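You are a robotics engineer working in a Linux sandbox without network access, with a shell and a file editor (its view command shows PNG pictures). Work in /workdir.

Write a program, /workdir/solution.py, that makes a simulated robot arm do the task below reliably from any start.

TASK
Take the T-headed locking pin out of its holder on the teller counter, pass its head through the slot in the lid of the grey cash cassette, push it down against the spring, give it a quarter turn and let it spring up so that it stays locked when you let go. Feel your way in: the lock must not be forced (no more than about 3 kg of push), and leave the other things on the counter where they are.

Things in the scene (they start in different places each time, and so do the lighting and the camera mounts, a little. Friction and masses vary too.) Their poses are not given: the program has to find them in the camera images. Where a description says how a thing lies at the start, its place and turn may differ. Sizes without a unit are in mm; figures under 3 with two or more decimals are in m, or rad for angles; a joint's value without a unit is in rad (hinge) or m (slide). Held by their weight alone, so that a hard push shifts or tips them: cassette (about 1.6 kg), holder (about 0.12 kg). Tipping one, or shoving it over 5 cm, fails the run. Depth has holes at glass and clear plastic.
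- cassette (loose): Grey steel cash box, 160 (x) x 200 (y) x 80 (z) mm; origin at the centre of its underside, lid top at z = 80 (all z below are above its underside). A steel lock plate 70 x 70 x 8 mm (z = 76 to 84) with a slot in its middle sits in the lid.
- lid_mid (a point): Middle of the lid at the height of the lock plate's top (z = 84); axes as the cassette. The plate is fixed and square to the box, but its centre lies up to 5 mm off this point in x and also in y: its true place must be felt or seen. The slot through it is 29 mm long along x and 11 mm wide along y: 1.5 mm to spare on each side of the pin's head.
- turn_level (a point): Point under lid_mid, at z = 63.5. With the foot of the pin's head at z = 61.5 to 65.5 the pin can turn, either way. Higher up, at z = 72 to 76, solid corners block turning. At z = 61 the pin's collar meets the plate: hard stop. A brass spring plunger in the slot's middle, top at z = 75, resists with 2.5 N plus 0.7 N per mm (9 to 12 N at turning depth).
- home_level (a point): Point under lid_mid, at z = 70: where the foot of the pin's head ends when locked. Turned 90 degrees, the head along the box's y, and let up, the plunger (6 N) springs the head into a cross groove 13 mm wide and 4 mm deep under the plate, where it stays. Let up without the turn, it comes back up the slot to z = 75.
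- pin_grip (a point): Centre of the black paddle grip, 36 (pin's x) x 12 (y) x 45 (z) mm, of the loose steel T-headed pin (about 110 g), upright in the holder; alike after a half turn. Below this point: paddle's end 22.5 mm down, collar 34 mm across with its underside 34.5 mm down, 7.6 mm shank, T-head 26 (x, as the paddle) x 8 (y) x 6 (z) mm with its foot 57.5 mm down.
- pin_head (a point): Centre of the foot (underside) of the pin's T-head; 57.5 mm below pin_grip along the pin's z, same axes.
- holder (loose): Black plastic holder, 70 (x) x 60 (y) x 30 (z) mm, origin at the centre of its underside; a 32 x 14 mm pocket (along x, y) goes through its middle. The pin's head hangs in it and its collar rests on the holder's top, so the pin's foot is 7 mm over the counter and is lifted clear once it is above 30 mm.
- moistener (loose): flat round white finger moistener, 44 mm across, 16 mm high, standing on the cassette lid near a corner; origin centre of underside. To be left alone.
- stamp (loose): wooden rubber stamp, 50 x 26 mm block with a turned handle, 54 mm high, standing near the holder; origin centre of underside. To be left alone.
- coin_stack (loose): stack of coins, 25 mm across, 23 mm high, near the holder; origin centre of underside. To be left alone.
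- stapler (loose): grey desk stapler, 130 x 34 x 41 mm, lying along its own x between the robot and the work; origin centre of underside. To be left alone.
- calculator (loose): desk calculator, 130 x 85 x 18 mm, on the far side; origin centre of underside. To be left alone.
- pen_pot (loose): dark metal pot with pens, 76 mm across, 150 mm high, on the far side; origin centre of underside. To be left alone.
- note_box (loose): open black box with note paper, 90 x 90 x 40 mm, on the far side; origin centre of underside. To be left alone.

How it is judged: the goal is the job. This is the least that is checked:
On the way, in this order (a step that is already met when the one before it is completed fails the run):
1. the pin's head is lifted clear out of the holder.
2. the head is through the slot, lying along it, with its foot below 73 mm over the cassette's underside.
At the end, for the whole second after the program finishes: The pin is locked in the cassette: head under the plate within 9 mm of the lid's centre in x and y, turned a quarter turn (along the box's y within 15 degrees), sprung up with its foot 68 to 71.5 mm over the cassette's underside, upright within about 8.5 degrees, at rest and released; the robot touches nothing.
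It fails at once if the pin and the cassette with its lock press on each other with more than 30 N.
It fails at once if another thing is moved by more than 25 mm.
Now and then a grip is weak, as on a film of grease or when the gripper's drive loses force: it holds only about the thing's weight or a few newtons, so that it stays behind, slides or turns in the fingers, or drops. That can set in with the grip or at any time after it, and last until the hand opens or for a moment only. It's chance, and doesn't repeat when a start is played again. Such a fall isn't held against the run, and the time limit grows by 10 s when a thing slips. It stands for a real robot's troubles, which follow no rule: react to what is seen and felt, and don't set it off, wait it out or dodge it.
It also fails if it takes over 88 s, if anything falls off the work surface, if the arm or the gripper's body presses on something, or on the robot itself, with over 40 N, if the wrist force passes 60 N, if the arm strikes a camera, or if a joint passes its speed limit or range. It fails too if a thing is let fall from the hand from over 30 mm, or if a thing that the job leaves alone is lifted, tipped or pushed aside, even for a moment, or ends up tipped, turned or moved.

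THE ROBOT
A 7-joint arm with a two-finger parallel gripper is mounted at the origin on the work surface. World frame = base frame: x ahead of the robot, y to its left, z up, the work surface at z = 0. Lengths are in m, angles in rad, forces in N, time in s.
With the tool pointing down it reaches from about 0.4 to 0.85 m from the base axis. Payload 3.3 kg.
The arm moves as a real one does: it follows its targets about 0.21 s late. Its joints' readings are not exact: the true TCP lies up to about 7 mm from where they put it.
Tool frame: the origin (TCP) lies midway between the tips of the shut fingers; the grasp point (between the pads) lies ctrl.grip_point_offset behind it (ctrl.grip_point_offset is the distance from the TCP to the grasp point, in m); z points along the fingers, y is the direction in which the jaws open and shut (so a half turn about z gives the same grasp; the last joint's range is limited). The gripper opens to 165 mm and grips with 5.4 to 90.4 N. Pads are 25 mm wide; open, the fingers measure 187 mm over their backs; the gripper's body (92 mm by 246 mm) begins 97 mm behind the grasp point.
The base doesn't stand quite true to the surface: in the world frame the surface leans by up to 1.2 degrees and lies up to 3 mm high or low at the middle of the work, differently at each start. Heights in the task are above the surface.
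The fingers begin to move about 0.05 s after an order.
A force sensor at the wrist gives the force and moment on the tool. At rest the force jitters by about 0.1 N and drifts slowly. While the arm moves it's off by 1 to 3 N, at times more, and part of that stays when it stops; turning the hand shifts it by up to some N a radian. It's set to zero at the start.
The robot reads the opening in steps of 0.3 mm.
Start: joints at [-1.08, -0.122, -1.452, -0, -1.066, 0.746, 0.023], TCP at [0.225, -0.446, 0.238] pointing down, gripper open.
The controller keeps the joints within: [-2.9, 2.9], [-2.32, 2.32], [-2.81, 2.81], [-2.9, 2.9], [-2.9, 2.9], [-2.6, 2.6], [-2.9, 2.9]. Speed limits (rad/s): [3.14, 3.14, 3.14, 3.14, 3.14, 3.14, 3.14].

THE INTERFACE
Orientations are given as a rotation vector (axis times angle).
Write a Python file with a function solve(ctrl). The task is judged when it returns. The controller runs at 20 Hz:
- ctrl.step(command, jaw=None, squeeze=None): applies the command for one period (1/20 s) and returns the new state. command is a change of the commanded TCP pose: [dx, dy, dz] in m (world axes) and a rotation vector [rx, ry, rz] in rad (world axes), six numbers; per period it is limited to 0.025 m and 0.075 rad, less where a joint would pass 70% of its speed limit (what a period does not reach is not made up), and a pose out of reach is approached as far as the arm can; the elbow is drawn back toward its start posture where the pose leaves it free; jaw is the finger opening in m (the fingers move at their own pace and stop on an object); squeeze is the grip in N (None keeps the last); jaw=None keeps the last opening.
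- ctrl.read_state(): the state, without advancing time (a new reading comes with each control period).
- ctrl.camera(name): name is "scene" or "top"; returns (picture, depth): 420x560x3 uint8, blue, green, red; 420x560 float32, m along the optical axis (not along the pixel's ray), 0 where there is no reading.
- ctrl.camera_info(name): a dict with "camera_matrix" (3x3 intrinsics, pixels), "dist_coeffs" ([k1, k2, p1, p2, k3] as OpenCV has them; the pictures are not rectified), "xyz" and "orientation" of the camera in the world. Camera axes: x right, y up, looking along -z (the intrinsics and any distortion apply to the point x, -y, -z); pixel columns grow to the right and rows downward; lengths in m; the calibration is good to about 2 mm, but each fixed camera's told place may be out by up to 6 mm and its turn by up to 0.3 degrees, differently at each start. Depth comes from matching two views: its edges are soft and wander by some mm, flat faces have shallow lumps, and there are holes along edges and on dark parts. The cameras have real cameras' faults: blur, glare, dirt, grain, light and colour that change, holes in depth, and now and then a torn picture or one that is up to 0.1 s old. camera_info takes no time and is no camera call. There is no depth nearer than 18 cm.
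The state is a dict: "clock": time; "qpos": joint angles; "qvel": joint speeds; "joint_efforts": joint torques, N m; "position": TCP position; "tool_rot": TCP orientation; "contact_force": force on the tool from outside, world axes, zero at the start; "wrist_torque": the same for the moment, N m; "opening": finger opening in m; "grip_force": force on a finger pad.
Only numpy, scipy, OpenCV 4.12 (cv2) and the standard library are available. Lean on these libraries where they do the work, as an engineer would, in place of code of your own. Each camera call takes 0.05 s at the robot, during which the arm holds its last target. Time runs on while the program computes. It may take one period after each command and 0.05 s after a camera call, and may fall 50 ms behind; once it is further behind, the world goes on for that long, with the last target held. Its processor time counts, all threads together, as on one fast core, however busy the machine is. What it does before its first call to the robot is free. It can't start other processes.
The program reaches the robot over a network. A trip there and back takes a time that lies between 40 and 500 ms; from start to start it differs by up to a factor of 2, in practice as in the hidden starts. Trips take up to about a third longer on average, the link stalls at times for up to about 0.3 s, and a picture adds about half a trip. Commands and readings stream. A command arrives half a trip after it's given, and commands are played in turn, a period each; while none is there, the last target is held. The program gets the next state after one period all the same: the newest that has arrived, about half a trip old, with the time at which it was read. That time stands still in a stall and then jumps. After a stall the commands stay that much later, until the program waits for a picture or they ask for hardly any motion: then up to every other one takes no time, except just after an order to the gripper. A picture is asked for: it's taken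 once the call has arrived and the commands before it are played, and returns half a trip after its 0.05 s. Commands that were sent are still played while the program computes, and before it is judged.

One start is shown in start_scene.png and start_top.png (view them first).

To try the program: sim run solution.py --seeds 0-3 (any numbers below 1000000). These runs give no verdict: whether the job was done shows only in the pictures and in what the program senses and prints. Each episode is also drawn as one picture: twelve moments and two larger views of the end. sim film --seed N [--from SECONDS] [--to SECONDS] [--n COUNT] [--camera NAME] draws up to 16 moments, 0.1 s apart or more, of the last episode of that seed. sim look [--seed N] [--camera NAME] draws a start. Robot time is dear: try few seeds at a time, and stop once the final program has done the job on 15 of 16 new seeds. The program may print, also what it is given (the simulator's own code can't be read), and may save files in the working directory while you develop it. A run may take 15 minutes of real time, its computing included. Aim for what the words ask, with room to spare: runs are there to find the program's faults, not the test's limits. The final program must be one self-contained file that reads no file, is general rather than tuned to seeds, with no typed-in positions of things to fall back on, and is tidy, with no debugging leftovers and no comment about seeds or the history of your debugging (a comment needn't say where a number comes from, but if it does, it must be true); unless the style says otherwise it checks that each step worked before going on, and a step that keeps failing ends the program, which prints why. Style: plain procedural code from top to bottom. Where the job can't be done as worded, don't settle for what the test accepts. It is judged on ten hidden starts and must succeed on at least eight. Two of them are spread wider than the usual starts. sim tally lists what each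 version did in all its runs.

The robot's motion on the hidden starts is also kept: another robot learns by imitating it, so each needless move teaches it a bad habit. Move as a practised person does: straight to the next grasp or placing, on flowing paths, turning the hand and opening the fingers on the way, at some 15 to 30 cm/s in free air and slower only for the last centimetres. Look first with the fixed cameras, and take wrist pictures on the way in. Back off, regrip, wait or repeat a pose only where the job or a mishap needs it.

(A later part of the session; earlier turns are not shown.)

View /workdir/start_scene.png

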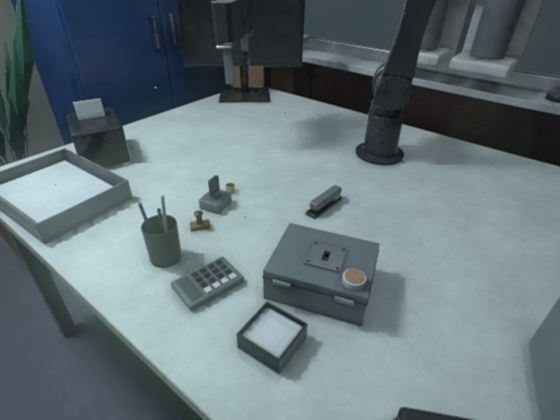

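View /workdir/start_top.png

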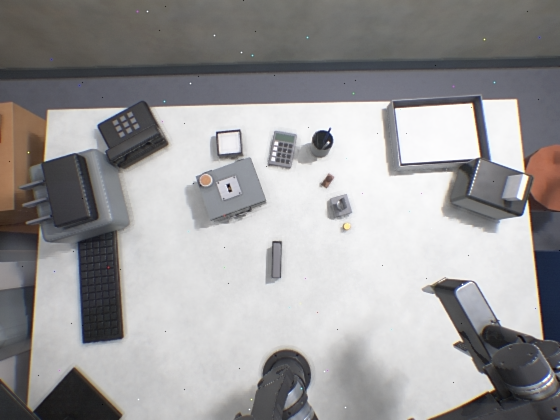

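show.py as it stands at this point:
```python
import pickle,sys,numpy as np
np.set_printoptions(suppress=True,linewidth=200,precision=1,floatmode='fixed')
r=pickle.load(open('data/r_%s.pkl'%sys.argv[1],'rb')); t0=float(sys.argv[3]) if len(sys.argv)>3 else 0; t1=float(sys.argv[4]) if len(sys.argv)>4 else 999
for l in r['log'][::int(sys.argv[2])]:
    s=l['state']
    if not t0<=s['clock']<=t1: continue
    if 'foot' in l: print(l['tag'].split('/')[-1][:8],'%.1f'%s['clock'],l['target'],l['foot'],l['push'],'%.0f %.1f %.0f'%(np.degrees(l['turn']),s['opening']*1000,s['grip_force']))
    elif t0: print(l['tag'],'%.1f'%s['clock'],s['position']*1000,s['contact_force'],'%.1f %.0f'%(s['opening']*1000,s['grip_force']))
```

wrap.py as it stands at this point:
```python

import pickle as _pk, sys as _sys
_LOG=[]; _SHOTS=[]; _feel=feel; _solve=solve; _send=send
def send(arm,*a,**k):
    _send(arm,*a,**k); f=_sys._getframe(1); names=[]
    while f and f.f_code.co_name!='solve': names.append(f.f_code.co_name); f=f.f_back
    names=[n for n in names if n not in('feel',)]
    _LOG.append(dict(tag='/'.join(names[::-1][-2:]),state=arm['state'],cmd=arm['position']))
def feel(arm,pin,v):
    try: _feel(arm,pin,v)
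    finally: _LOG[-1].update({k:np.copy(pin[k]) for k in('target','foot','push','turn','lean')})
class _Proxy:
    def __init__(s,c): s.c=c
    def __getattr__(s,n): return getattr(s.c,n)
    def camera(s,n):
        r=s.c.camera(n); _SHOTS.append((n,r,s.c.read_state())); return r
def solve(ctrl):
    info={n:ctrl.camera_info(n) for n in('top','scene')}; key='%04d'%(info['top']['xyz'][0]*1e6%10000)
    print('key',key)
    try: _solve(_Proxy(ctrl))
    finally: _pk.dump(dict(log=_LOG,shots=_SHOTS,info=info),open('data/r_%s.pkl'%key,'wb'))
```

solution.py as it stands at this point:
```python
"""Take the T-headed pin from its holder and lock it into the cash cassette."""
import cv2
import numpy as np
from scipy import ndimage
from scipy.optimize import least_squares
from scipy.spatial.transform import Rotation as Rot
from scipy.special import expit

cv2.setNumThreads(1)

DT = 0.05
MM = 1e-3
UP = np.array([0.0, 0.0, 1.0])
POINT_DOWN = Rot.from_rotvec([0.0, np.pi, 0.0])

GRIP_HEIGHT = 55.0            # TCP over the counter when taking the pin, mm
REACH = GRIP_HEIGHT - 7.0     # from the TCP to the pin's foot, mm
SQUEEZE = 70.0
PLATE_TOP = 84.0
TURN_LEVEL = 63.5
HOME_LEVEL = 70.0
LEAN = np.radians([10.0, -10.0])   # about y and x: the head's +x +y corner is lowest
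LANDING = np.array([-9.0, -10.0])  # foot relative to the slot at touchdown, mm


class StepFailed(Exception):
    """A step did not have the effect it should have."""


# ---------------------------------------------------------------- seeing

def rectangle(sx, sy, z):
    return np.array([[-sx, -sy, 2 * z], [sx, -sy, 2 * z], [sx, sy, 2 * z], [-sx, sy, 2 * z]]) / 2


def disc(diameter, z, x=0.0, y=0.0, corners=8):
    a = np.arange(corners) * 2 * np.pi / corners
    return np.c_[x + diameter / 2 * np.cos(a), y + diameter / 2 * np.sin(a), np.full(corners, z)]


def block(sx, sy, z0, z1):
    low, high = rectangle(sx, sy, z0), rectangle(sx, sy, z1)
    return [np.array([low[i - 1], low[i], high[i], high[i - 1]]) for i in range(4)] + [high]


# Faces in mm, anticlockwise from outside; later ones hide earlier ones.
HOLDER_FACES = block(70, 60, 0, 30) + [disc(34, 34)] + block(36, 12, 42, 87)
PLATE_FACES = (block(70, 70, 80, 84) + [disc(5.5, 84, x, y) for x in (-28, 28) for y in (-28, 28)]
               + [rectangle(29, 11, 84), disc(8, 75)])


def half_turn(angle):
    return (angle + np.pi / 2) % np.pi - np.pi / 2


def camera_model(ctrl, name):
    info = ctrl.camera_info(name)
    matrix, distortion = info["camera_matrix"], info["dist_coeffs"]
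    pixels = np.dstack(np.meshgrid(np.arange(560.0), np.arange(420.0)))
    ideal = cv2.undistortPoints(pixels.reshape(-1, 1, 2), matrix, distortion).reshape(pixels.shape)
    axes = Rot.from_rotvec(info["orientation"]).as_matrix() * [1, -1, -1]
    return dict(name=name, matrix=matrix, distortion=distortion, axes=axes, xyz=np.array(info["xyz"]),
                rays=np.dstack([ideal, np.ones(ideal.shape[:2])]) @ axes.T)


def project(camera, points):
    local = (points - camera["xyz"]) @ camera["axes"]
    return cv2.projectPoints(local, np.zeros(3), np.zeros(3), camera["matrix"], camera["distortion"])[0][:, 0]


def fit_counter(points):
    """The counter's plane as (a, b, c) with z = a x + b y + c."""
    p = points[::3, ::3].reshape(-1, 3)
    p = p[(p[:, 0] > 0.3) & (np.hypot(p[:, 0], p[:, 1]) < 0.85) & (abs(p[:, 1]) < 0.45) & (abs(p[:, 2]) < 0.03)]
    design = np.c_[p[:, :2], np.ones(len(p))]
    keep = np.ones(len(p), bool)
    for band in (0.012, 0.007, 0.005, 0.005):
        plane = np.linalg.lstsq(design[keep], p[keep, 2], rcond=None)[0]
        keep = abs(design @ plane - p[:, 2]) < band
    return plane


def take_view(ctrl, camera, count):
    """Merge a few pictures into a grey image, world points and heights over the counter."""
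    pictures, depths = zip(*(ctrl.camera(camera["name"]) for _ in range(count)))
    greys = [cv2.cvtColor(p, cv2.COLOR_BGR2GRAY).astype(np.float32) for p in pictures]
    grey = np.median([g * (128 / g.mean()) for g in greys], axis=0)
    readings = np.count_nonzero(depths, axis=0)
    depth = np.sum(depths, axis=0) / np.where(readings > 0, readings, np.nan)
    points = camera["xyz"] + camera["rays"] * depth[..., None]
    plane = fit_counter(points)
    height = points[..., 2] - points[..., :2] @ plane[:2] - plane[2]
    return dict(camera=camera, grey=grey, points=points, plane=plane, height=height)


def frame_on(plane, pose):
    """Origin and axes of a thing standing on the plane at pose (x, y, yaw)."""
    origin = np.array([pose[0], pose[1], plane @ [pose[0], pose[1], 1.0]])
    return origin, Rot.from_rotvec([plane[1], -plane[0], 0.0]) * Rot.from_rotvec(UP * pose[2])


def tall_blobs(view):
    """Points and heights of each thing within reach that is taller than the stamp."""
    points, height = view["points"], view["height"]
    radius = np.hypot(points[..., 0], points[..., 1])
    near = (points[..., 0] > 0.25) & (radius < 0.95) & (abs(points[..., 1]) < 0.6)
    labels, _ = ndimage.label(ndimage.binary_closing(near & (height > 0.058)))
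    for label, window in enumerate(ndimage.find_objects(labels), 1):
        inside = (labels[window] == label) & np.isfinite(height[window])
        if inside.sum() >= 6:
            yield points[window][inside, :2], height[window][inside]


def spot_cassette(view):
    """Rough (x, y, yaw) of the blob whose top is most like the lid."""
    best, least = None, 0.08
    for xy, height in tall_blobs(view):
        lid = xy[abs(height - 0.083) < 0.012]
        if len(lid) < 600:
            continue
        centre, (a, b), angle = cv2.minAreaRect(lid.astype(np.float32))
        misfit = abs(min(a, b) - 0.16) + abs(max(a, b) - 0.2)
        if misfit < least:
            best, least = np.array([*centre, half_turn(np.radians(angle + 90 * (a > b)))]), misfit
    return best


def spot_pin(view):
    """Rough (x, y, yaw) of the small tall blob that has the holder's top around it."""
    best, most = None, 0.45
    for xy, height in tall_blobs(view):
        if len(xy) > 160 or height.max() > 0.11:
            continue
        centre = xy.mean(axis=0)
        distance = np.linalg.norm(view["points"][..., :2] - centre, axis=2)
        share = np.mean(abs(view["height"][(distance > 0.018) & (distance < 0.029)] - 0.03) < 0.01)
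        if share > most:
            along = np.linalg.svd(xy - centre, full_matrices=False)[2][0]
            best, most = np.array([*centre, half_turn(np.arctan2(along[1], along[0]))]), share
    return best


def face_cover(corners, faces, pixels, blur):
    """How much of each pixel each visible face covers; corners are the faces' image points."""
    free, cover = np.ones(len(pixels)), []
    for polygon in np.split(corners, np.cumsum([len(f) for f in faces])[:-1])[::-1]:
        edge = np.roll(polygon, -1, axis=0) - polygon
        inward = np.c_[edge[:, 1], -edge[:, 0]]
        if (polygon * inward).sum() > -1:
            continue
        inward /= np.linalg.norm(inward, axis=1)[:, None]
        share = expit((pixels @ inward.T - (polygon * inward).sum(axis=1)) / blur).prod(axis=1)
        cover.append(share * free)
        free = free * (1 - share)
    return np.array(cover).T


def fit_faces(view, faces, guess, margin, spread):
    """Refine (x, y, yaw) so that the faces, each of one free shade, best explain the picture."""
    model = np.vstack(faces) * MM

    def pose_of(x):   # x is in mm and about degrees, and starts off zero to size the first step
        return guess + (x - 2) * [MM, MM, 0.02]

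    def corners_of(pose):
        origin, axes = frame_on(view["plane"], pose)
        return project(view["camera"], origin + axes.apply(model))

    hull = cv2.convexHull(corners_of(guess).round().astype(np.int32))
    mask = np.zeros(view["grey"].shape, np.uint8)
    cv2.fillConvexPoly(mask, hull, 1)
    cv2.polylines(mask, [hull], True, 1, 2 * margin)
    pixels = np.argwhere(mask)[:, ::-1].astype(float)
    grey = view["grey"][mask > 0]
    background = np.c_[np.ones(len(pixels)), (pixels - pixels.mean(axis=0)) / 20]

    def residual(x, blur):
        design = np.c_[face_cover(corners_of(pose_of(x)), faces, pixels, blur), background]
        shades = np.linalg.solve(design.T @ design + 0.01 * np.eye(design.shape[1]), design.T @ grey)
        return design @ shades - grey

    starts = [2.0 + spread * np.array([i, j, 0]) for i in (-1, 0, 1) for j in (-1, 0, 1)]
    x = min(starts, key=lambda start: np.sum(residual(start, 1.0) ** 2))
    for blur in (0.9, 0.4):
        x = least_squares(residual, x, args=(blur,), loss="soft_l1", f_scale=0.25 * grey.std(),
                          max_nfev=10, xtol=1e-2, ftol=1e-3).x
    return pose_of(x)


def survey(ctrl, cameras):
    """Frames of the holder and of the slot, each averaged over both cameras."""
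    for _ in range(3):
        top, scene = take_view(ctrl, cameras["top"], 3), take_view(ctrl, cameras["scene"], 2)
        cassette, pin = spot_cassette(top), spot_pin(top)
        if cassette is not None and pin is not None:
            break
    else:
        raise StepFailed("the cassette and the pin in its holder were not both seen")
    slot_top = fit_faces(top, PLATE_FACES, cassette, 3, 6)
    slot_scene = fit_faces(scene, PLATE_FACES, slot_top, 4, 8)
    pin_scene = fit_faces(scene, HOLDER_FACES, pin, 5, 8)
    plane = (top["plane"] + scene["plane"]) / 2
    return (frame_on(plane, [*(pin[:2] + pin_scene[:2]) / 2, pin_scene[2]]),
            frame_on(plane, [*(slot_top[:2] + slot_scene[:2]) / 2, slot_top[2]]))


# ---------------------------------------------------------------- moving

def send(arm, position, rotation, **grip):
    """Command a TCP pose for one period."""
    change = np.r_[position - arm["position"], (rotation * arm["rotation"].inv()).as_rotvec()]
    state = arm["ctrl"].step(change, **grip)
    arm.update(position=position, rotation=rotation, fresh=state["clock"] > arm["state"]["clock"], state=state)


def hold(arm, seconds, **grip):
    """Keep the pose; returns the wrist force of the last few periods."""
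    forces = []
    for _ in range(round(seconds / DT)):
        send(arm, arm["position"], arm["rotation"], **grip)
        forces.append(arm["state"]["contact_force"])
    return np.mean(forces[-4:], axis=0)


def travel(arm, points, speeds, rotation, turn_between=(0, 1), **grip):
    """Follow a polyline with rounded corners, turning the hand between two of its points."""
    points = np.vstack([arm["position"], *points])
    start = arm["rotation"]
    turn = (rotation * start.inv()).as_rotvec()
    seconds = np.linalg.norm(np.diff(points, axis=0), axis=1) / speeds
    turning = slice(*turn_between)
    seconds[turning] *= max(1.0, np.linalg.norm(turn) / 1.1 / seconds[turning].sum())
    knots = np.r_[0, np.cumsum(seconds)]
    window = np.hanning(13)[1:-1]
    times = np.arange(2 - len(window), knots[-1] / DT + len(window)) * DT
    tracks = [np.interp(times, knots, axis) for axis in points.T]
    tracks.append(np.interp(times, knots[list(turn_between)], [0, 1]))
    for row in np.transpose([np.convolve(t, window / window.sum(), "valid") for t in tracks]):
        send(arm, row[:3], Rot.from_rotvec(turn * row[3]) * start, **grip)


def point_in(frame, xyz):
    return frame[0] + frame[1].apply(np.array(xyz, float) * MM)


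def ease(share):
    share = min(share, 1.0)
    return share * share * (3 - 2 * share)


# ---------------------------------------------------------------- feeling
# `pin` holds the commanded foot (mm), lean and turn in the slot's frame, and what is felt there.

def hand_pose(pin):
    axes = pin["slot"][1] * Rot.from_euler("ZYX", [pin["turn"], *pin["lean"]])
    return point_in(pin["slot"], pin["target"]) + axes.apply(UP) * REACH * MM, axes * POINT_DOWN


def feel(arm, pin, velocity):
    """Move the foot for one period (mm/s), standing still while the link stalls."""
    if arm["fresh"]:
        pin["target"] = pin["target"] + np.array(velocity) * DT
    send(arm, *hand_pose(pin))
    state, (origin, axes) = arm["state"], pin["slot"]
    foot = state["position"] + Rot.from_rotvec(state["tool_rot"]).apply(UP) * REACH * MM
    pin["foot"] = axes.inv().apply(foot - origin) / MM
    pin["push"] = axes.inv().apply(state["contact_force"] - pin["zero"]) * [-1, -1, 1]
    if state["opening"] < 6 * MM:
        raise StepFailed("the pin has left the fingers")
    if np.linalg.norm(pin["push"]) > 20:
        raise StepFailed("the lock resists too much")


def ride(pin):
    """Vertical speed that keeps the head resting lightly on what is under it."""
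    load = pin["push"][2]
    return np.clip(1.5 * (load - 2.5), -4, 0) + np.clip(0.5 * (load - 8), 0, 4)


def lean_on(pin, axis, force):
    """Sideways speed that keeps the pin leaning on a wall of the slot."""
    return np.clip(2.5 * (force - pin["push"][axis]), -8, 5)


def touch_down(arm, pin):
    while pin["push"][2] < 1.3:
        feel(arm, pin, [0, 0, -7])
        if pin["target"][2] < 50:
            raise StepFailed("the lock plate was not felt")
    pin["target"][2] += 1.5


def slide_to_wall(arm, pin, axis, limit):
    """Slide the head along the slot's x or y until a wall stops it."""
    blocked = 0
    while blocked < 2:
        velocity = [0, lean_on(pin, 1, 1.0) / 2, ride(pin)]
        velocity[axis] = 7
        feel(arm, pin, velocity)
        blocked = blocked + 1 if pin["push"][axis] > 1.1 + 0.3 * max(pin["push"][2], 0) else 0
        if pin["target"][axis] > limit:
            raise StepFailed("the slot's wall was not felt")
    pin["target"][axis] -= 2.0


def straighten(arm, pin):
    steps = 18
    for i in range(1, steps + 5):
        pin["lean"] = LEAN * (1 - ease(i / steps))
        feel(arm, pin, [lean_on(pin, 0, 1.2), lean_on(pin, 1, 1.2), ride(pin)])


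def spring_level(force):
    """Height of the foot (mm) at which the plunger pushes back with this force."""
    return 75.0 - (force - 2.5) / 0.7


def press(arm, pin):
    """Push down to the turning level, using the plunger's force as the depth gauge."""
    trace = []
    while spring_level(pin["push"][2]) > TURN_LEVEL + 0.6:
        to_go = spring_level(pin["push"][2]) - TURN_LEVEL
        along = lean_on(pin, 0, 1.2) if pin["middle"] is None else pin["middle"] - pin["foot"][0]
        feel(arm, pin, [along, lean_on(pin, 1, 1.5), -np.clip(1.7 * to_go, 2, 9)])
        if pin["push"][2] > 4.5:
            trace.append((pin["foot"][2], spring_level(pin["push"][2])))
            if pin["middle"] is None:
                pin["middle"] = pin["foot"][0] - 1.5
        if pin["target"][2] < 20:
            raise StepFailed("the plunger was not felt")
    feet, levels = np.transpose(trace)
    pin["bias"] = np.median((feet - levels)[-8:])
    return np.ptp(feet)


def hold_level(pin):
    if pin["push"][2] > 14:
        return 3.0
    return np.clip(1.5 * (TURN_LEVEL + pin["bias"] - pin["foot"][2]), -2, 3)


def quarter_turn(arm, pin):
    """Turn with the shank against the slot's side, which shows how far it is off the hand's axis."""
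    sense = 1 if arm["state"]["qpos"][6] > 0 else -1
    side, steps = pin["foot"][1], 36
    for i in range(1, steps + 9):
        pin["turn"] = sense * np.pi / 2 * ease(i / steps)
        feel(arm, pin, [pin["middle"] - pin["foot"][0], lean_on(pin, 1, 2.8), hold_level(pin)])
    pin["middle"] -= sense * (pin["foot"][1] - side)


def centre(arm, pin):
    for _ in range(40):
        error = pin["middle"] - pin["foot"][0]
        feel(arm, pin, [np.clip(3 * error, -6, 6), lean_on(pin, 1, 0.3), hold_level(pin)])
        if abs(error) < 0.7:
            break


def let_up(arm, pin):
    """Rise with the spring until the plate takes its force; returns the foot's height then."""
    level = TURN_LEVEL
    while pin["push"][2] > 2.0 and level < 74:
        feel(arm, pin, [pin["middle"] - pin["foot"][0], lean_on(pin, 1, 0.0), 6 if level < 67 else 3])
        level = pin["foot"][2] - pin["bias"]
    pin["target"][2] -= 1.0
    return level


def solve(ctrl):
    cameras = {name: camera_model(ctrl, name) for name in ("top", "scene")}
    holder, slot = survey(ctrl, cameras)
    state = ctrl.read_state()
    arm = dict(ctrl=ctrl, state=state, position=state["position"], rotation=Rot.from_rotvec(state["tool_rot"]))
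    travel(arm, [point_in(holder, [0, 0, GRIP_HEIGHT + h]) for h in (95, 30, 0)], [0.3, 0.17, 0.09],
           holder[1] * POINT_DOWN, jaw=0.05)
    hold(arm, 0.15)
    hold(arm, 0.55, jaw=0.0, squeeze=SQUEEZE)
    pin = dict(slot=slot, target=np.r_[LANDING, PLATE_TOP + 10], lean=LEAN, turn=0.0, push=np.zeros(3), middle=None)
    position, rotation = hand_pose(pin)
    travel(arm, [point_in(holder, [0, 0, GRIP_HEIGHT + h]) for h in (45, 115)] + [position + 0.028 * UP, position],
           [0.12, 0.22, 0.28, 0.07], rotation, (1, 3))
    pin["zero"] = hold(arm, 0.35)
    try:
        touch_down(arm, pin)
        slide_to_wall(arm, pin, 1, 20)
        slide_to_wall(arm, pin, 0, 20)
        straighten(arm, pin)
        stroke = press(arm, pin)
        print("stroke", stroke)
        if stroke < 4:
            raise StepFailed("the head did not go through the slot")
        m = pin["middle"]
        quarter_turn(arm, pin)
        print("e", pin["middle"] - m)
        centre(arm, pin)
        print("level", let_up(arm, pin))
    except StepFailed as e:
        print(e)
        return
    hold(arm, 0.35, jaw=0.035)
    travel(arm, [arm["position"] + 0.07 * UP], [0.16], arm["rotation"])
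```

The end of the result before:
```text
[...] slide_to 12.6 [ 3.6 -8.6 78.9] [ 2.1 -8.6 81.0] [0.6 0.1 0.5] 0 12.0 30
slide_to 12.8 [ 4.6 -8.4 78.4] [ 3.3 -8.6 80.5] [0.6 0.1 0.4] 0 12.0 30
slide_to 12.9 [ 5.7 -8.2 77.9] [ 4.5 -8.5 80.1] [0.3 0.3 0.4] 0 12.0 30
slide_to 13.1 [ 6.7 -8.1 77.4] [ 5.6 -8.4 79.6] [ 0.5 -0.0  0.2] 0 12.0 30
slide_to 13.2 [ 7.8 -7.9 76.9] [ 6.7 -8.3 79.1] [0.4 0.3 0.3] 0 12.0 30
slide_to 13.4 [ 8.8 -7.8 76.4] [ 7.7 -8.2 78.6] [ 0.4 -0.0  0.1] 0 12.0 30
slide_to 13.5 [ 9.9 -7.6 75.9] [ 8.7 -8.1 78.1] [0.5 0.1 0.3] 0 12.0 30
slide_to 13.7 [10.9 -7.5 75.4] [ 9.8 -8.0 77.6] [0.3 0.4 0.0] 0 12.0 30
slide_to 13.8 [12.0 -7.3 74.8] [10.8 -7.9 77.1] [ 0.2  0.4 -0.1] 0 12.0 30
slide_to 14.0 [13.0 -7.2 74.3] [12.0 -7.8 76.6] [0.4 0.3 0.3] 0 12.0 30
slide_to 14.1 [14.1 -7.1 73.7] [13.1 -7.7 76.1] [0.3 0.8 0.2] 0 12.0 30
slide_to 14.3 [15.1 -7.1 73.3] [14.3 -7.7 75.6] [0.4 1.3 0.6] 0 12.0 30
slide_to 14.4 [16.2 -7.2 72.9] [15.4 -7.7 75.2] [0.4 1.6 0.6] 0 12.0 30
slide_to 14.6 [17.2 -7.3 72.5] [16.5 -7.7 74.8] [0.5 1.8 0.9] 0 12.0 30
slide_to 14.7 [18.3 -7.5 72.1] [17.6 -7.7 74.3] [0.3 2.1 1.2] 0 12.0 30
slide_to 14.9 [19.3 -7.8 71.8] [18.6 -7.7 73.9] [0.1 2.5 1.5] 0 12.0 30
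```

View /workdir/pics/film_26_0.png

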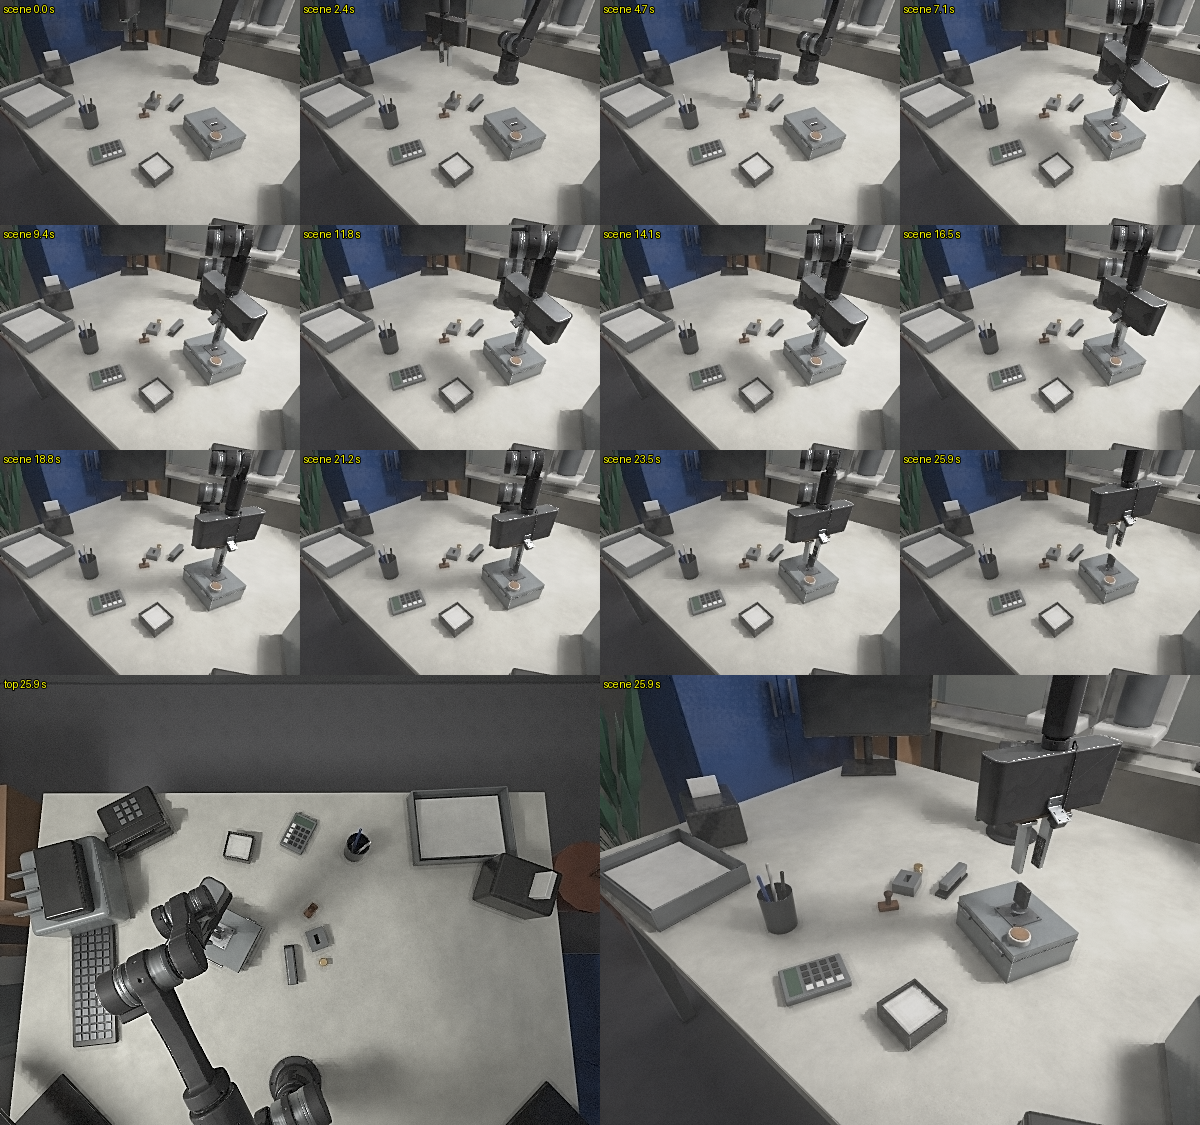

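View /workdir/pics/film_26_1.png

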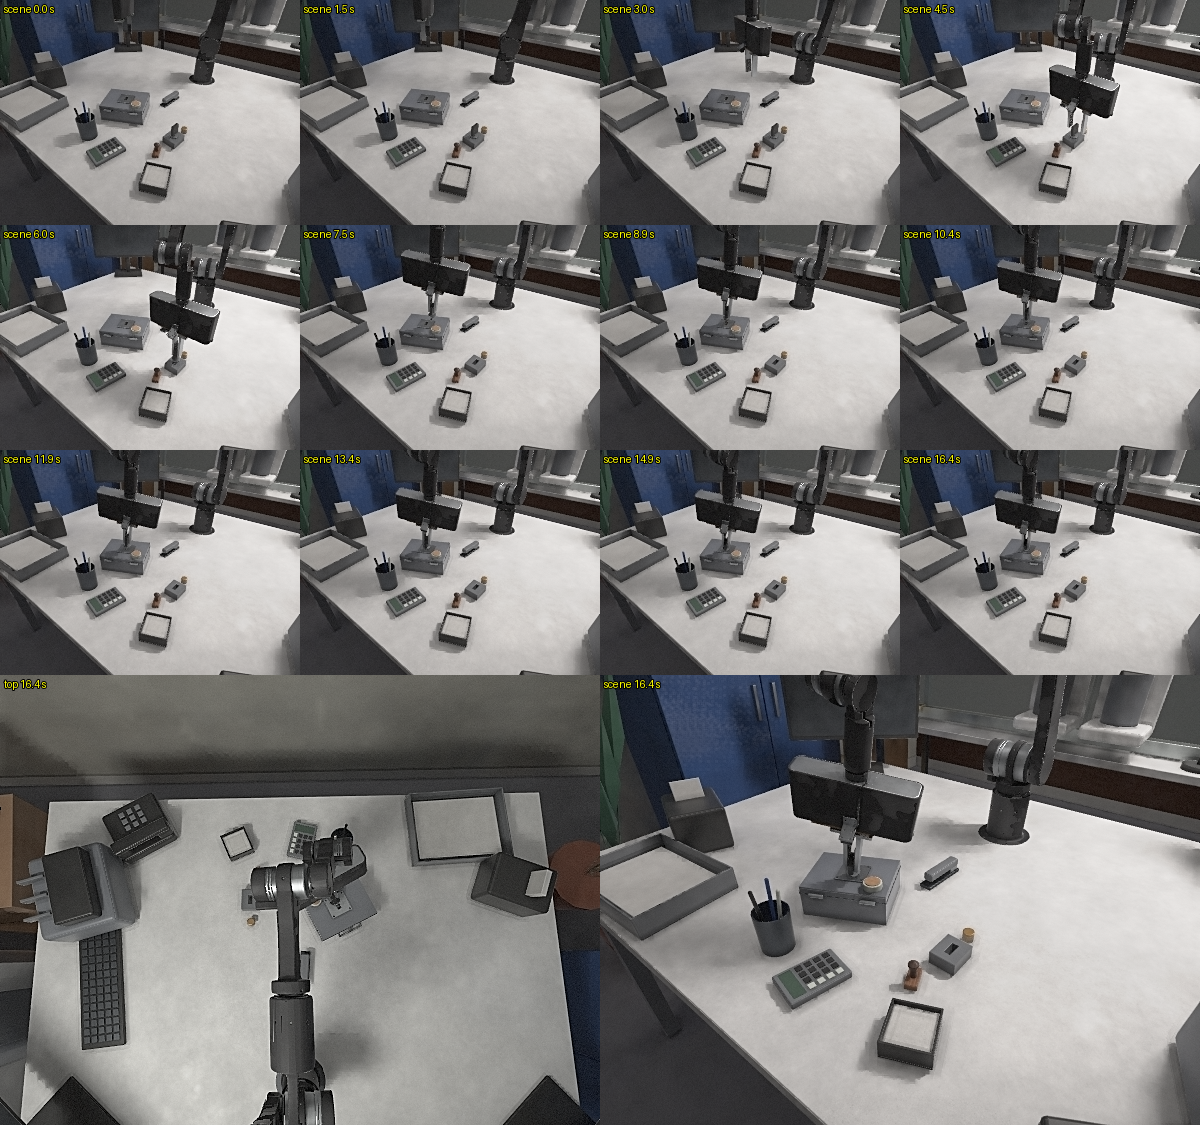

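```bash
cd /workdir; python3 show.py 3613 1 4.9 6.1; cat > a1.py <<'E'
import pickle,sys,numpy as np
from scipy.spatial.transform import Rotation as Rot
np.set_printoptions(suppress=True,linewidth=200,precision=2)
for k in sys.argv[1:]:
    L=pickle.load(open('data/r_%s.pkl'%k,'rb'))['log']
    S=[l['state'] for l in L]; R=Rot.from_rotvec([s['tool_rot'] for s in S]).as_matrix()
    F=np.array([s['contact_force'] for s in S]); M=np.array([s['wrist_torque'] for s in S]); G=np.array([s['grip_force'] for s in S])
    i0=[i for i,l in enumerate(L) if 'foot' in l]; a,b=i0[0],i0[-1]
    g=np.argmax(G>5)
    free=np.r_[0:g-3,g+25:a+8]; held=(free>g)*1.
    for name,Y in(('F',F),('M',M)):
        A=np.concatenate([R[free]-R[0],held[:,None,None]*np.array([0,0,1.])[None,:,None]],2).reshape(-1,4)
        x=np.linalg.lstsq(A,Y[free].ravel(),rcond=None)[0]
        res=Y-(R-R[0])@x[:3]
        print(k,name,x,'rms',(A@x-Y[free].ravel()).std().round(2),'pregrip',res[g-8:g-3].mean(0),'hover',res[a:a+8].mean(0),'end',res[-6:].mean(0),'raw end',Y[-6:].mean(0))
    # lever
    j=[i for i,l in enumerate(L) if 'slide' in l['tag']]
    f=F[j]-F[a:a+8].mean(0); m=M[j]-M[a:a+8].mean(0)
    ft=np.einsum('nji,nj->ni',R[j],f); mt=np.einsum('nji,nj->ni',R[j],m)
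    A=np.array([np.cross(np.eye(3),v).T for v in ft]).reshape(-1,3); r=np.linalg.lstsq(A,mt.ravel(),rcond=None)[0]; print(' lever',r*1000,(A@r-mt.ravel()).std())
E
python3 a1.py 2037 0144 4113 3613
```

```text
hold 4.9 [600.0 155.6  52.8] [1.7 4.1 0.1] 49.9 0
hold 5.0 [600.0 155.6  52.6] [1.6 3.8 0.2] 48.2 0
hold 5.0 [600.0 155.6  52.4] [1.8 4.0 0.2] 39.2 0
hold 5.1 [600.0 155.6  52.3] [1.7 4.2 0.1] 27.5 0
hold 5.1 [599.9 155.5  52.3] [2.3 2.4 0.8] 16.9 0
hold 5.2 [599.2 155.1  52.1] [ 1.5  4.5 -0.5] 11.7 70
hold 5.2 [599.2 155.1  51.9] [1.6 4.3 0.3] 11.7 70
hold 5.3 [599.3 155.2  51.9] [1.7 3.9 0.2] 11.7 70
hold 5.3 [599.3 155.3  51.9] [1.6 3.8 0.3] 11.7 70
hold 5.4 [599.3 155.4  51.9] [ 1.6  3.9 -0.4] 11.7 34
travel 5.4 [599.4 155.5  51.9] [ 1.8  3.9 -0.2] 12.0 30
travel 5.5 [599.4 155.6  51.9] [1.7 3.9 0.4] 12.0 30
travel 5.5 [599.4 155.7  51.9] [1.8 3.7 0.6] 12.0 30
travel 5.6 [599.4 155.7  51.9] [1.7 3.8 0.7] 12.0 30
travel 5.6 [599.4 155.7  51.9] [1.7 3.9 0.7] 12.0 30
travel 5.7 [599.4 155.8  51.9] [1.6 3.7 0.6] 12.0 30
travel 5.7 [599.4 155.8  51.9] [1.7 3.9 1.0] 12.0 30
travel 5.8 [599.4 155.8  51.9] [ 1.8  3.8 -0.5] 12.0 30
travel 5.8 [599.5 155.8  52.3] [ 1.6  3.9 -1.8] 12.0 30
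travel 5.9 [599.3 155.9  54.1] [ 1.8  4.1 -2.3] 12.0 30
travel 5.9 [598.8 156.0  57.1] [ 1.5  4.0 -2.2] 12.0 30
travel 6.0 [598.7 156.1  60.5] [ 0.6  3.8 -2.1] 12.0 30
travel 6.0 [599.2 156.2  66.6] [ 1.6  3.4 -1.0] 12.0 30
travel 6.1 [599.8 156.1  72.5] [ 2.6  3.6 -1.3] 12.0 30
2037 F [ 4.95  3.85  0.94 -0.71] rms 0.63 pregrip [-0.14 -0.08 -0.37] hover [ 0.19  0.12 -1.05] end [-0.03 -0.03  0.47] raw end [-6.94 -8.72  0.42]
2037 M [-0.04  0.05 -0.19 -0.03] rms 0.13 pregrip [-0.12  0.16 -0.07] hover [ 0.09 -0.36 -0.  ] end [-0.23  0.14 -0.11] raw end [-0.32  0.22 -0.1 ]
 lever [-10.41  -0.91 273.9 ] 0.06755615057086573
0144 F [-1.01  0.83 -1.74 -1.14] rms 0.71 pregrip [ 0.25 -0.2  -0.03] hover [-0.19 -0.04 -1.02] end [0.05 0.13 0.35] raw end [-1.52  1.88  0.37]
0144 M [ 0.2  -0.29 -0.22 -0.05] rms 0.1 pregrip [-0.05  0.21  0.01] hover [ 0.05 -0.19 -0.07] end [-0.57  0.33 -0.01] raw end [-0.04 -0.02 -0.01]
 lever [ -9.86   1.07 291.94] 0.041689701731219844
4113 F [ 0.29  1.12  2.42 -1.35] rms 0.68 pregrip [-0.41  0.04 -0.58] hover [ 0.09  0.13 -1.4 ] end [ 0.29 -0.33  0.2 ] raw end [ 0.58 -0.75  0.22]
4113 M [-0.02 -0.22  0.28 -0.02] rms 0.07 pregrip [-0.11  0.13  0.  ] hover [ 0.14 -0.1  -0.04] end [ 0.02 -0.08 -0.  ] raw end [-0.    0.01 -0.  ]
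 lever [-12.69  -0.94 297.57] 0.03999250948640181
3613 F [-4.64  0.86  0.6  -0.72] rms 0.66 pregrip [-0.06 -0.39  0.15] hover [ 0.3   0.28 -0.88] end [ 1.12 -1.88  0.41] raw end [ 1.92  4.49 -0.57]
3613 M [ 0.01 -0.21  0.14 -0.14] rms 0.07 pregrip [-0.15  0.09 -0.08] hover [ 0.15 -0.05 -0.15] end [-0.52 -0.24  0.02] raw end [-0.25 -0.38  0.06]
 lever [ -0.94  12.85 277.12] 0.038128989519611564
```

```bash
cd /workdir; python3 - <<'E'
s=open('solution.py').read()
head=s[:s.index('# ---------------------------------------------------------------- moving')]
head=head.replace('''class StepFailed(Exception):
    """A step did not have the effect it should have."""
''','''class StepFailed(Exception):
    """A step did not have the effect it should have."""


class SlotMissed(StepFailed):
    """The head slid over the plate without dropping into the slot."""


class PinLost(StepFailed):
    """The pin is no longer between the fingers."""
''')
head=head.replace('''touchdown, mm
''','''touchdown, mm
REST_SPOT = np.array([0.0, -20.0])  # where the pin can stand on the plate, mm
''')
body='''# ---------------------------------------------------------------- moving
# `arm` holds the commanded TCP pose, the newest state and what is known about the grip.

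def send(arm, position, rotation, **grip):
    """Command a TCP pose for one period."""
    change = np.r_[position - arm["position"], (rotation * arm["rotation"].inv()).as_rotvec()]
    state = arm["ctrl"].step(change, **grip)
    arm.update(position=position, rotation=rotation, fresh=state["clock"] > arm["state"]["clock"], state=state)
    if arm["holding"]:
        arm["slipped"] |= state["grip_force"] < 0.8 * SQUEEZE
        if state["opening"] < 6 * MM:
            arm["holding"] = False
            raise PinLost("the pin has left the fingers")


def hold(arm, seconds, **grip):
    for _ in range(round(seconds / DT)):
        send(arm, arm["position"], arm["rotation"], **grip)


def travel(arm, points, speeds, rotation, turn_between=(0, 1), until=lambda: False, **grip):
    """Follow a polyline in free air with rounded corners, turning the hand between two of its points."""
    points = np.vstack([arm["position"], *points])
    start = arm["rotation"]
    turn = (rotation * start.inv()).as_rotvec()
    seconds = np.linalg.norm(np.diff(points, axis=0), axis=1) / speeds + 1e-3
    turning = slice(*turn_between)
    seconds[turning] *= max(1.0, np.linalg.norm(turn) / 1.1 / seconds[turning].sum())
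    knots = np.r_[0, np.cumsum(seconds)]
    window = np.hanning(13)[1:-1]
    times = np.arange(2 - len(window), knots[-1] / DT + len(window)) * DT
    tracks = [np.interp(times, knots, axis) for axis in points.T]
    tracks.append(np.interp(times, knots[list(turn_between)], [0, 1]))
    for row in np.transpose([np.convolve(t, window / window.sum(), "valid") for t in tracks]):
        send(arm, row[:3], Rot.from_rotvec(turn * row[3]) * start, **grip)
        arm["free_air"].append((arm["state"], arm["holding"]))
        if until():
            return


def point_in(frame, xyz):
    return frame[0] + frame[1].apply(np.array(xyz, float) * MM)


def ease(share):
    share = min(share, 1.0)
    return share * share * (3 - 2 * share)


def open_fingers(arm, width):
    arm["holding"] = False
    for _ in range(20):
        hold(arm, DT, jaw=width)
        if arm["state"]["opening"] > width - 3 * MM:
            return
    raise StepFailed("the fingers did not open")


def close_fingers(arm):
    """Grip the paddle, and take a fresh grip if that one is weak."""
    for _ in range(4):
        firm = 0
        for _ in range(20):
            hold(arm, DT, jaw=0.0, squeeze=SQUEEZE)
            firm = firm + 1 if arm["state"]["grip_force"] > 0.8 * SQUEEZE else 0
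            if firm == 4:
                break
        if arm["state"]["opening"] < 6 * MM:
            raise PinLost("the fingers closed on nothing")
        if firm and arm["state"]["opening"] < 14 * MM:
            arm.update(holding=True, slipped=False)
            return
        print("The grip is poor; gripping again.")
        open_fingers(arm, 0.024)
    raise StepFailed("no firm grip could be had on the paddle")


# ---------------------------------------------------------------- feeling
# `pin` holds the commanded foot (mm), lean and turn in the slot's frame, and what is felt there.

def hand_pose(pin):
    axes = pin["slot"][1] * Rot.from_euler("ZYX", [pin["turn"], *pin["lean"]])
    return point_in(pin["slot"], pin["target"]) + axes.apply(UP) * REACH * MM, axes * POINT_DOWN


def tool_axes(state):
    return Rot.from_rotvec(state["tool_rot"]).as_matrix()


def tare(arm, pin):
    """Zero the force sensor. Its offset turns with the hand, so that is fitted from the free-air moves."""
    readings = []
    for _ in range(5):
        hold(arm, DT)
        readings.append(arm["state"]["contact_force"])
    first = tool_axes(arm["free_air"][0][0])
    design = np.vstack([np.c_[tool_axes(state) - first, UP * holding] for state, holding in arm["free_air"]])
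    forces = np.hstack([state["contact_force"] for state, _ in arm["free_air"]])
    pin["offset"] = np.linalg.solve(design.T @ design + 0.1 * np.eye(4), design.T @ forces)[:3]
    pin["zero"] = np.mean(readings[1:], axis=0) - tool_axes(arm["state"]) @ pin["offset"]
    pin["push"] = np.zeros(3)


def feel(arm, pin, velocity, mind_grip=True):
    """Move the foot for one period (mm/s), standing still while the link stalls.

    Updates the measured foot, and the push of the pin along +x, +y and downwards.
    """
    if arm["fresh"]:
        pin["target"] = pin["target"] + np.array(velocity) * DT
    send(arm, *hand_pose(pin))
    state, (origin, axes) = arm["state"], pin["slot"]
    tool = tool_axes(state)
    pin["foot"] = axes.inv().apply(state["position"] + tool[:, 2] * REACH * MM - origin) / MM
    pin["push"] = axes.inv().apply(state["contact_force"] - pin["zero"] - tool @ pin["offset"]) * [-1, -1, 1]
    if mind_grip and arm["slipped"]:
        raise StepFailed("the grip went weak")
    if velocity[2] <= 0 and np.linalg.norm(pin["push"]) > 20:
        raise StepFailed("the lock resists too much")


def ride(pin):
    """Vertical speed that keeps the head resting lightly on what is under it."""
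    load = pin["push"][2]
    return np.clip(1.5 * (load - 2.5), -4, 0) + np.clip(0.6 * (load - 7), 0, 5)


def lean_on(pin, axis, force):
    """Sideways speed that keeps the pin leaning on a wall of the slot."""
    return np.clip(2.5 * (force - pin["push"][axis]), -8, 5)


def steer(pin, axis):
    """Sideways speed towards the middle of the lock, giving way before the cassette would slide."""
    speed = np.clip(2.5 * (pin["middle"][axis] - pin["foot"][axis]), -8, 8)
    return np.clip(speed, lean_on(pin, axis, -4.0), lean_on(pin, axis, 4.0))


def touch_down(arm, pin, mind_grip=True):
    while pin["push"][2] < 1.3:
        feel(arm, pin, [0, 0, -8], mind_grip)
        if pin["target"][2] < PLATE_TOP - 18:
            raise StepFailed("the lock plate was not felt")
    pin["target"][2] += 1.9


def slide_to_wall(arm, pin, axis):
    """Slide the head along the slot's x or y; True if a wall stopped it."""
    blocked = 0
    while blocked < 2:
        if pin["target"][axis] > 18:
            return False
        velocity = [0, lean_on(pin, 1, 0.8), ride(pin)]
        velocity[axis] = 7
        feel(arm, pin, velocity)
        blocked = blocked + 1 if pin["push"][axis] > 1.1 + 0.3 * max(pin["push"][2], 0) else 0
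    pin["target"][axis] -= 2.5
    return True


def straighten(arm, pin):
    """Stand the pin upright, keeping its head in the slot's corner."""
    for i in range(1, 21):
        pin["lean"] = LEAN * (1 - ease(i / 18))
        feel(arm, pin, [lean_on(pin, 0, 1.2), lean_on(pin, 1, 1.2), ride(pin)])


def spring_level(force):
    """Height of the foot (mm) at which the plunger pushes back with this force."""
    return 75.0 - (force - 2.5) / 0.7


def press(arm, pin, sideways):
    """Push down to the turning level with the plunger as depth gauge; returns the feet measured on it."""
    feet, errors = [], []
    while spring_level(pin["push"][2]) > TURN_LEVEL + 0.3 or not feet:
        speed = np.clip(1.7 * (spring_level(pin["push"][2]) - TURN_LEVEL), 2.5, 9)
        feel(arm, pin, [*sideways(feet), -speed])
        if pin["push"][2] > 4.0:
            feet.append(pin["foot"])
            errors.append(pin["foot"][2] - spring_level(pin["push"][2]))
        if pin["target"][2] < 40:
            raise StepFailed("the plunger was not felt")
    pin["height_error"] = np.median(errors[-6:])
    return np.array(feet)


def insert(arm, pin):
    """Drop a corner of the head into the slot, follow the walls in, and push down to the turning level."""
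    touch_down(arm, pin)
    if not slide_to_wall(arm, pin, 1):
        raise SlotMissed("the slot's side was not felt")
    if not slide_to_wall(arm, pin, 0):
        raise StepFailed("the slot's end was not felt")
    straighten(arm, pin)

    def along_walls(feet):
        lengthwise = 2.5 * (feet[0][0] - 1.5 - pin["foot"][0]) if feet else lean_on(pin, 0, 1.2)
        return np.clip(lengthwise, -4, 4), lean_on(pin, 1, 1.5)

    feet = press(arm, pin, along_walls)
    if np.ptp(feet[:, 2]) < 4:
        raise StepFailed("the head did not go through the slot")
    pin["middle"] = np.array([feet[0, 0] - 1.5, feet[-1, 1] - 1.7])


def keep_level(pin, level=TURN_LEVEL):
    if pin["push"][2] > 14:
        return 3.0
    return np.clip(1.5 * (level + pin["height_error"] - pin["foot"][2]), -2, 3)


def quarter_turn(arm, pin):
    """Turn with the shank leaning on the slot's side.

    The pin sits some mm off the hand's axis. The hand's drift across the slot shows how far,
    and so how it must move along the slot for the pin to stay in the middle.
    """
    sense = 1 if arm["state"]["qpos"][6] > 0 else -1
    middle, side = pin["middle"].copy(), pin["foot"][1]
    moment, level = arm["state"]["wrist_torque"][2], TURN_LEVEL
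    progress = 0
    for _ in range(120):
        if abs(arm["state"]["wrist_torque"][2] - moment) < 0.3:
            progress += 1
        else:
            level = TURN_LEVEL - 1.5
        pin["turn"] = sense * np.pi / 2 * ease(progress / 36)
        if arm["slipped"]:
            velocity = [0, 0, 0]
        else:
            drift = pin["foot"][1] - side
            pin["middle"] = middle + drift * np.array([-np.tan(pin["turn"] / 2), 1])
            velocity = [steer(pin, 0), lean_on(pin, 1, 2.5) * (abs(drift) < 14), keep_level(pin, level)]
        feel(arm, pin, velocity, mind_grip=False)
        if progress == 41:
            return
    raise StepFailed("the pin would not turn")


def let_up(arm, pin):
    """Centre the head and rise with the spring until the plate takes its force; returns the height then."""
    for _ in range(40):
        if np.abs(pin["middle"] - pin["foot"][:2]).max() < 1.0:
            break
        feel(arm, pin, [steer(pin, 0), steer(pin, 1), keep_level(pin)])
    level = TURN_LEVEL
    while pin["push"][2] > 3.0 and level < 74:
        feel(arm, pin, [steer(pin, 0), steer(pin, 1), 8 if level < 66.5 else 4])
        level = pin["foot"][2] - pin["height_error"]
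    pin["target"][2] -= 0.7
    return level


def seat_in_groove(arm, pin):
    """Let the head spring into the cross groove, trying to either side if it stops under the plate."""
    middle = pin["middle"].copy()
    shifts = [0.0, 3.0, -3.0, 6.0, -6.0, 9.0, -9.0]
    pressed, regrips = True, 0
    while shifts:
        try:
            if arm["slipped"]:
                print("The grip went weak; gripping again in the lock.")
                regrips += 1
                open_fingers(arm, 0.024)
                close_fingers(arm)
                hold(arm, 0.1)
                feel(arm, pin, [0, 0, 0])
                pressed = False
            pin["middle"] = middle + [shifts[0], 0]
            if not pressed:
                press(arm, pin, lambda feet: (0, 0))
            level = let_up(arm, pin)
        except StepFailed:
            if not (arm["slipped"] and arm["holding"]) or regrips > 3:
                raise
            continue
        print("level", level)
        if level > HOME_LEVEL + 3:
            raise StepFailed("the head came back up the slot")
        if level > HOME_LEVEL - 2:
            return
        print("The head stopped under the plate; trying beside that place.")
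        shifts.pop(0)
        pressed = False
    raise StepFailed("the head did not find the cross groove")


def withdraw(arm, pin):
    """Lift the head clear of the plate without dragging on the slot's walls."""
    while pin["target"][2] < PLATE_TOP + 12:
        feel(arm, pin, [lean_on(pin, 0, 0), lean_on(pin, 1, 0), 15], mind_grip=False)
        if pin["push"][2] < -6:
            raise StepFailed("the head is caught under the plate")


def go_to(arm, pin, target, lean):
    pin.update(target=np.array(target, float), lean=lean)
    position, rotation = hand_pose(pin)
    travel(arm, [position], [0.08], rotation)


def regrip_on_plate(arm, pin):
    """Stand the pin on its flat foot beside the slot, which sets it upright, and grip it anew."""
    go_to(arm, pin, [*REST_SPOT, pin["target"][2]], np.zeros(2))
    tare(arm, pin)
    touch_down(arm, pin, mind_grip=False)
    hold(arm, 0.2)
    open_fingers(arm, 0.024)
    go_to(arm, pin, [*REST_SPOT, PLATE_TOP], np.zeros(2))
    close_fingers(arm)
    go_to(arm, pin, [*REST_SPOT, PLATE_TOP + 10], np.zeros(2))


# ---------------------------------------------------------------- the job

def take_pin(arm, holder):
    travel(arm, [point_in(holder, [0, 0, GRIP_HEIGHT + h]) for h in (95, 30, 0)], [0.3, 0.17, 0.09],
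           holder[1] * POINT_DOWN, jaw=0.05)
    hold(arm, 0.15)
    close_fingers(arm)


def carry(arm, holder, pin):
    """Bring the pin over the slot. After a slip it may hang lower, so the hand then stays high."""
    pin.update(target=np.r_[LANDING, PLATE_TOP + 10], lean=LEAN, turn=0.0)
    position, rotation = hand_pose(pin)
    lift = [point_in(holder, [0, 0, GRIP_HEIGHT + h]) for h in (45, 118)]
    travel(arm, lift + [position + 0.032 * UP, position], [0.12, 0.22, 0.28, 0.07], rotation, (1, 3),
           until=lambda: arm["slipped"] and np.linalg.norm((arm["position"] - position)[:2]) < 0.005)
    pin["target"][2] += (arm["position"] - position)[2] / MM


def fetch(arm, holder, pin):
    for _ in range(3):
        try:
            take_pin(arm, holder)
            carry(arm, holder, pin)
            return
        except PinLost as reason:
            print(f"Fetching again: {reason}.")
    raise StepFailed("the pin could not be taken")


def enter_lock(arm, pin):
    landing, unsure_grip = LANDING, arm["slipped"]
    for attempt in range(4):
        if unsure_grip:
            regrip_on_plate(arm, pin)
        if unsure_grip or attempt:
            go_to(arm, pin, [*landing, PLATE_TOP + 10], LEAN)
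        tare(arm, pin)
        try:
            insert(arm, pin)
            return
        except PinLost:
            raise
        except SlotMissed as reason:
            print(f"Trying again from further back: {reason}.")
            landing, unsure_grip = LANDING - [5, 9], False
        except StepFailed as reason:
            print(f"Gripping anew and trying again: {reason}.")
            unsure_grip = True
        withdraw(arm, pin)
    raise StepFailed("the head could not be put through the slot")


def solve(ctrl):
    cameras = {name: camera_model(ctrl, name) for name in ("top", "scene")}
    state = ctrl.read_state()
    arm = dict(ctrl=ctrl, state=state, position=state["position"], rotation=Rot.from_rotvec(state["tool_rot"]),
               holding=False, slipped=False, free_air=[])
    try:
        holder, slot = survey(ctrl, cameras)
        pin = dict(slot=slot)
        fetch(arm, holder, pin)
        enter_lock(arm, pin)
        quarter_turn(arm, pin)
        seat_in_groove(arm, pin)
        open_fingers(arm, 0.035)
        travel(arm, [arm["position"] + 0.07 * UP], [0.16], arm["rotation"])
        print("The pin is locked.")
    except StepFailed as reason:
        print(f"Stopped: {reason}.")
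'''
open('solution.py','w').write(head+body)
w=open('wrap.py').read().replace("def feel(arm,pin,v):\n    try: _feel(arm,pin,v)","def feel(arm,pin,*a,**k):\n    try: _feel(arm,pin,*a,**k)").replace("for k in('target','foot','push','turn','lean')}","for k in('target','foot','push','turn','lean','middle') if k in pin}")
open('wrap.py','w').write(w)
E
cat > summ.py <<'E'
import pickle,sys,numpy as np,itertools
np.set_printoptions(suppress=True,linewidth=200,precision=1,floatmode='fixed')
for k in sys.argv[1:]:
    L=pickle.load(open('data/r_%s.pkl'%k,'rb'))['log']; print('==',k)
    for tag,g in itertools.groupby(L,lambda l:l['tag'].split('/')[-1] if 'foot' in l else ''):
        g=list(g)
        if not tag: continue
        P=np.array([l['push'] for l in g]); 
        print(' %-14s %.1f-%.1f'%(tag,g[0]['state']['clock'],g[-1]['state']['clock']),g[-1]['foot'],'max',abs(P).max(0),'end',P[-1],g[-1].get('middle',''),'grip %.0f'%min(l['state']['grip_force'] for l in g))
E
cat solution.py wrap.py > dev.py; sim run dev.py --seeds 0-3 | tee out.txt; python3 summ.py $(awk '/key/{print $2}' out.txt)
```

```text
seed 0: ran (24.77 s, 0.27 s of it while the program computed)
  peaks (forces smoothed over 0.04 s; joint_speed as a share of its limit): {'wrist_N': 11.57, 'joint_speed': 0.41}
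  printed:
    key 2037
    level 69.74760242954011
    The pin is locked.
seed 1: ran (26.37 s, 0.24 s of it while the program computed)
  peaks (forces smoothed over 0.04 s; joint_speed as a share of its limit): {'wrist_N': 9.89, 'joint_speed': 0.41}
  printed:
    key 3613
    The grip is poor; gripping again.
    The grip is poor; gripping again.
    level 70.0986721917423
    The pin is locked.
seed 2: ran (24.82 s, 0.28 s of it while the program computed)
  peaks (forces smoothed over 0.04 s; joint_speed as a share of its limit): {'wrist_N': 11.13, 'joint_speed': 0.41}
  printed:
    key 0144
    level 69.71563199755411
    The pin is locked.
seed 3: ran (25.25 s, 0.24 s of it while the program computed)
  peaks (forces smoothed over 0.04 s; joint_speed as a share of its limit): {'wrist_N': 9.64, 'joint_speed': 0.41}
  printed:
    key 4113
    level 70.34767866545229
    The pin is locked.
seed 0 drawn, picture: /workdir/pics/film_30_0.png
seed 1 drawn, picture: /workdir/pics/film_30_1.png
seed 2 drawn, picture: /workdir/pics/film_30_2.png
seed 3 drawn, picture: /workdir/pics/film_30_3.png
4 run
== 2037
 touch_down     7.4-8.7 [ -9.3 -10.8  86.7] max [0.3 0.4 2.2] end [-0.0  0.1  2.2]  grip 69
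 slide_to_wall  8.8-13.6 [ 2.8  3.4 81.5] max [ 2.2  2.9 10.4] end [2.2 0.2 0.7]  grip 69
 straighten     13.7-14.6 [ 3.0  4.7 79.7] max [4.4 1.7 1.7] end [0.3 0.8 0.1]  grip 69
 press          14.7-17.0 [ 3.3  5.2 64.8] max [ 2.0  3.3 10.4] end [-1.9  1.8 10.4]  grip 69
 quarter_turn   17.1-19.1 [ 4.2 -0.8 64.4] max [ 2.4  6.4 11.7] end [-0.2  2.8  9.8] [ 8.0 -2.5] grip 69
 let_up         19.1-22.1 [ 8.7 -2.7 70.5] max [ 2.4  2.6 10.4] end [-0.5 -1.8  2.5] [ 8.0 -2.5] grip 69
== 3613
 touch_down     10.8-12.3 [ -8.2 -10.1  85.3] max [0.3 0.4 2.0] end [ 0.1 -0.2  2.0]  grip 70
 slide_to_wall  12.3-15.1 [ 0.3 -9.3 83.8] max [1.5 5.6 9.3] end [1.5 0.3 0.7]  grip 70
 straighten     15.1-16.1 [ 0.9 -7.4 81.2] max [4.7 1.0 2.3] end [ 1.4  1.0 -0.0]  grip 70
 press          16.1-18.1 [-0.4 -6.3 65.2] max [ 2.1  3.2 10.5] end [-0.4  1.2 10.5]  grip 70
 quarter_turn   18.1-20.1 [-2.1 -4.4 64.8] max [ 1.6  3.7 11.3] end [ 0.9  1.9 10.8] [-0.0 -6.1] grip 70
 let_up         20.2-23.7 [ 0.9 -7.4 71.7] max [ 2.9  2.1 11.0] end [-1.6 -1.0  1.2] [-0.0 -6.1] grip 70
== 0144
 touch_down     7.7-9.2 [ -8.6 -11.3  86.8] max [0.3 0.3 1.7] end [-0.2 -0.2  1.7]  grip 70
 slide_to_wall  9.2-13.4 [ 2.7 -1.3 81.4] max [2.2 3.0 9.7] end [ 2.2 -0.2  0.8]  grip 70
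 straighten     13.4-14.4 [ 2.5  0.0 79.4] max [4.2 1.3 1.6] end [-0.3  0.7 -0.0]  grip 70
 press          14.4-16.9 [ 2.1  0.5 65.3] max [ 2.5  4.2 10.3] end [-2.4  2.2 10.3]  grip 70
 quarter_turn   16.9-18.9 [ 2.3 -3.2 64.5] max [ 2.6  6.1 11.2] end [ 0.5  2.4 10.5] [ 5.0 -4.9] grip 70
 let_up         19.0-22.2 [ 4.6 -7.0 71.0] max [ 2.8  3.5 11.0] end [-0.5 -1.9  3.0] [ 5.0 -4.9] grip 70
== 4113
 touch_down     9.3-10.5 [ -9.4 -11.2  89.1] max [0.6 0.7 1.5] end [0.6 0.3 1.5]  grip 70
 slide_to_wall  10.6-13.9 [-1.1 -1.4 83.1] max [1.6 2.5 9.3] end [1.6 0.3 0.5]  grip 70
 straighten     14.0-14.9 [-1.7 -3.0 80.6] max [3.3 1.3 1.1] end [0.6 0.3 0.3]  grip 70
 press          15.0-17.0 [-1.6 -1.4 64.9] max [ 1.7  3.1 10.6] end [ 0.5  1.2 10.6]  grip 70
 quarter_turn   17.0-19.0 [-0.8  5.5 64.4] max [ 1.3  1.9 11.5] end [ 0.4  1.7 10.6] [3.8 3.7] grip 70
 let_up         19.1-22.6 [ 4.4  2.8 71.5] max [ 2.9  1.9 11.2] end [-0.8 -1.2 -0.4] [3.8 3.7] grip 70
```

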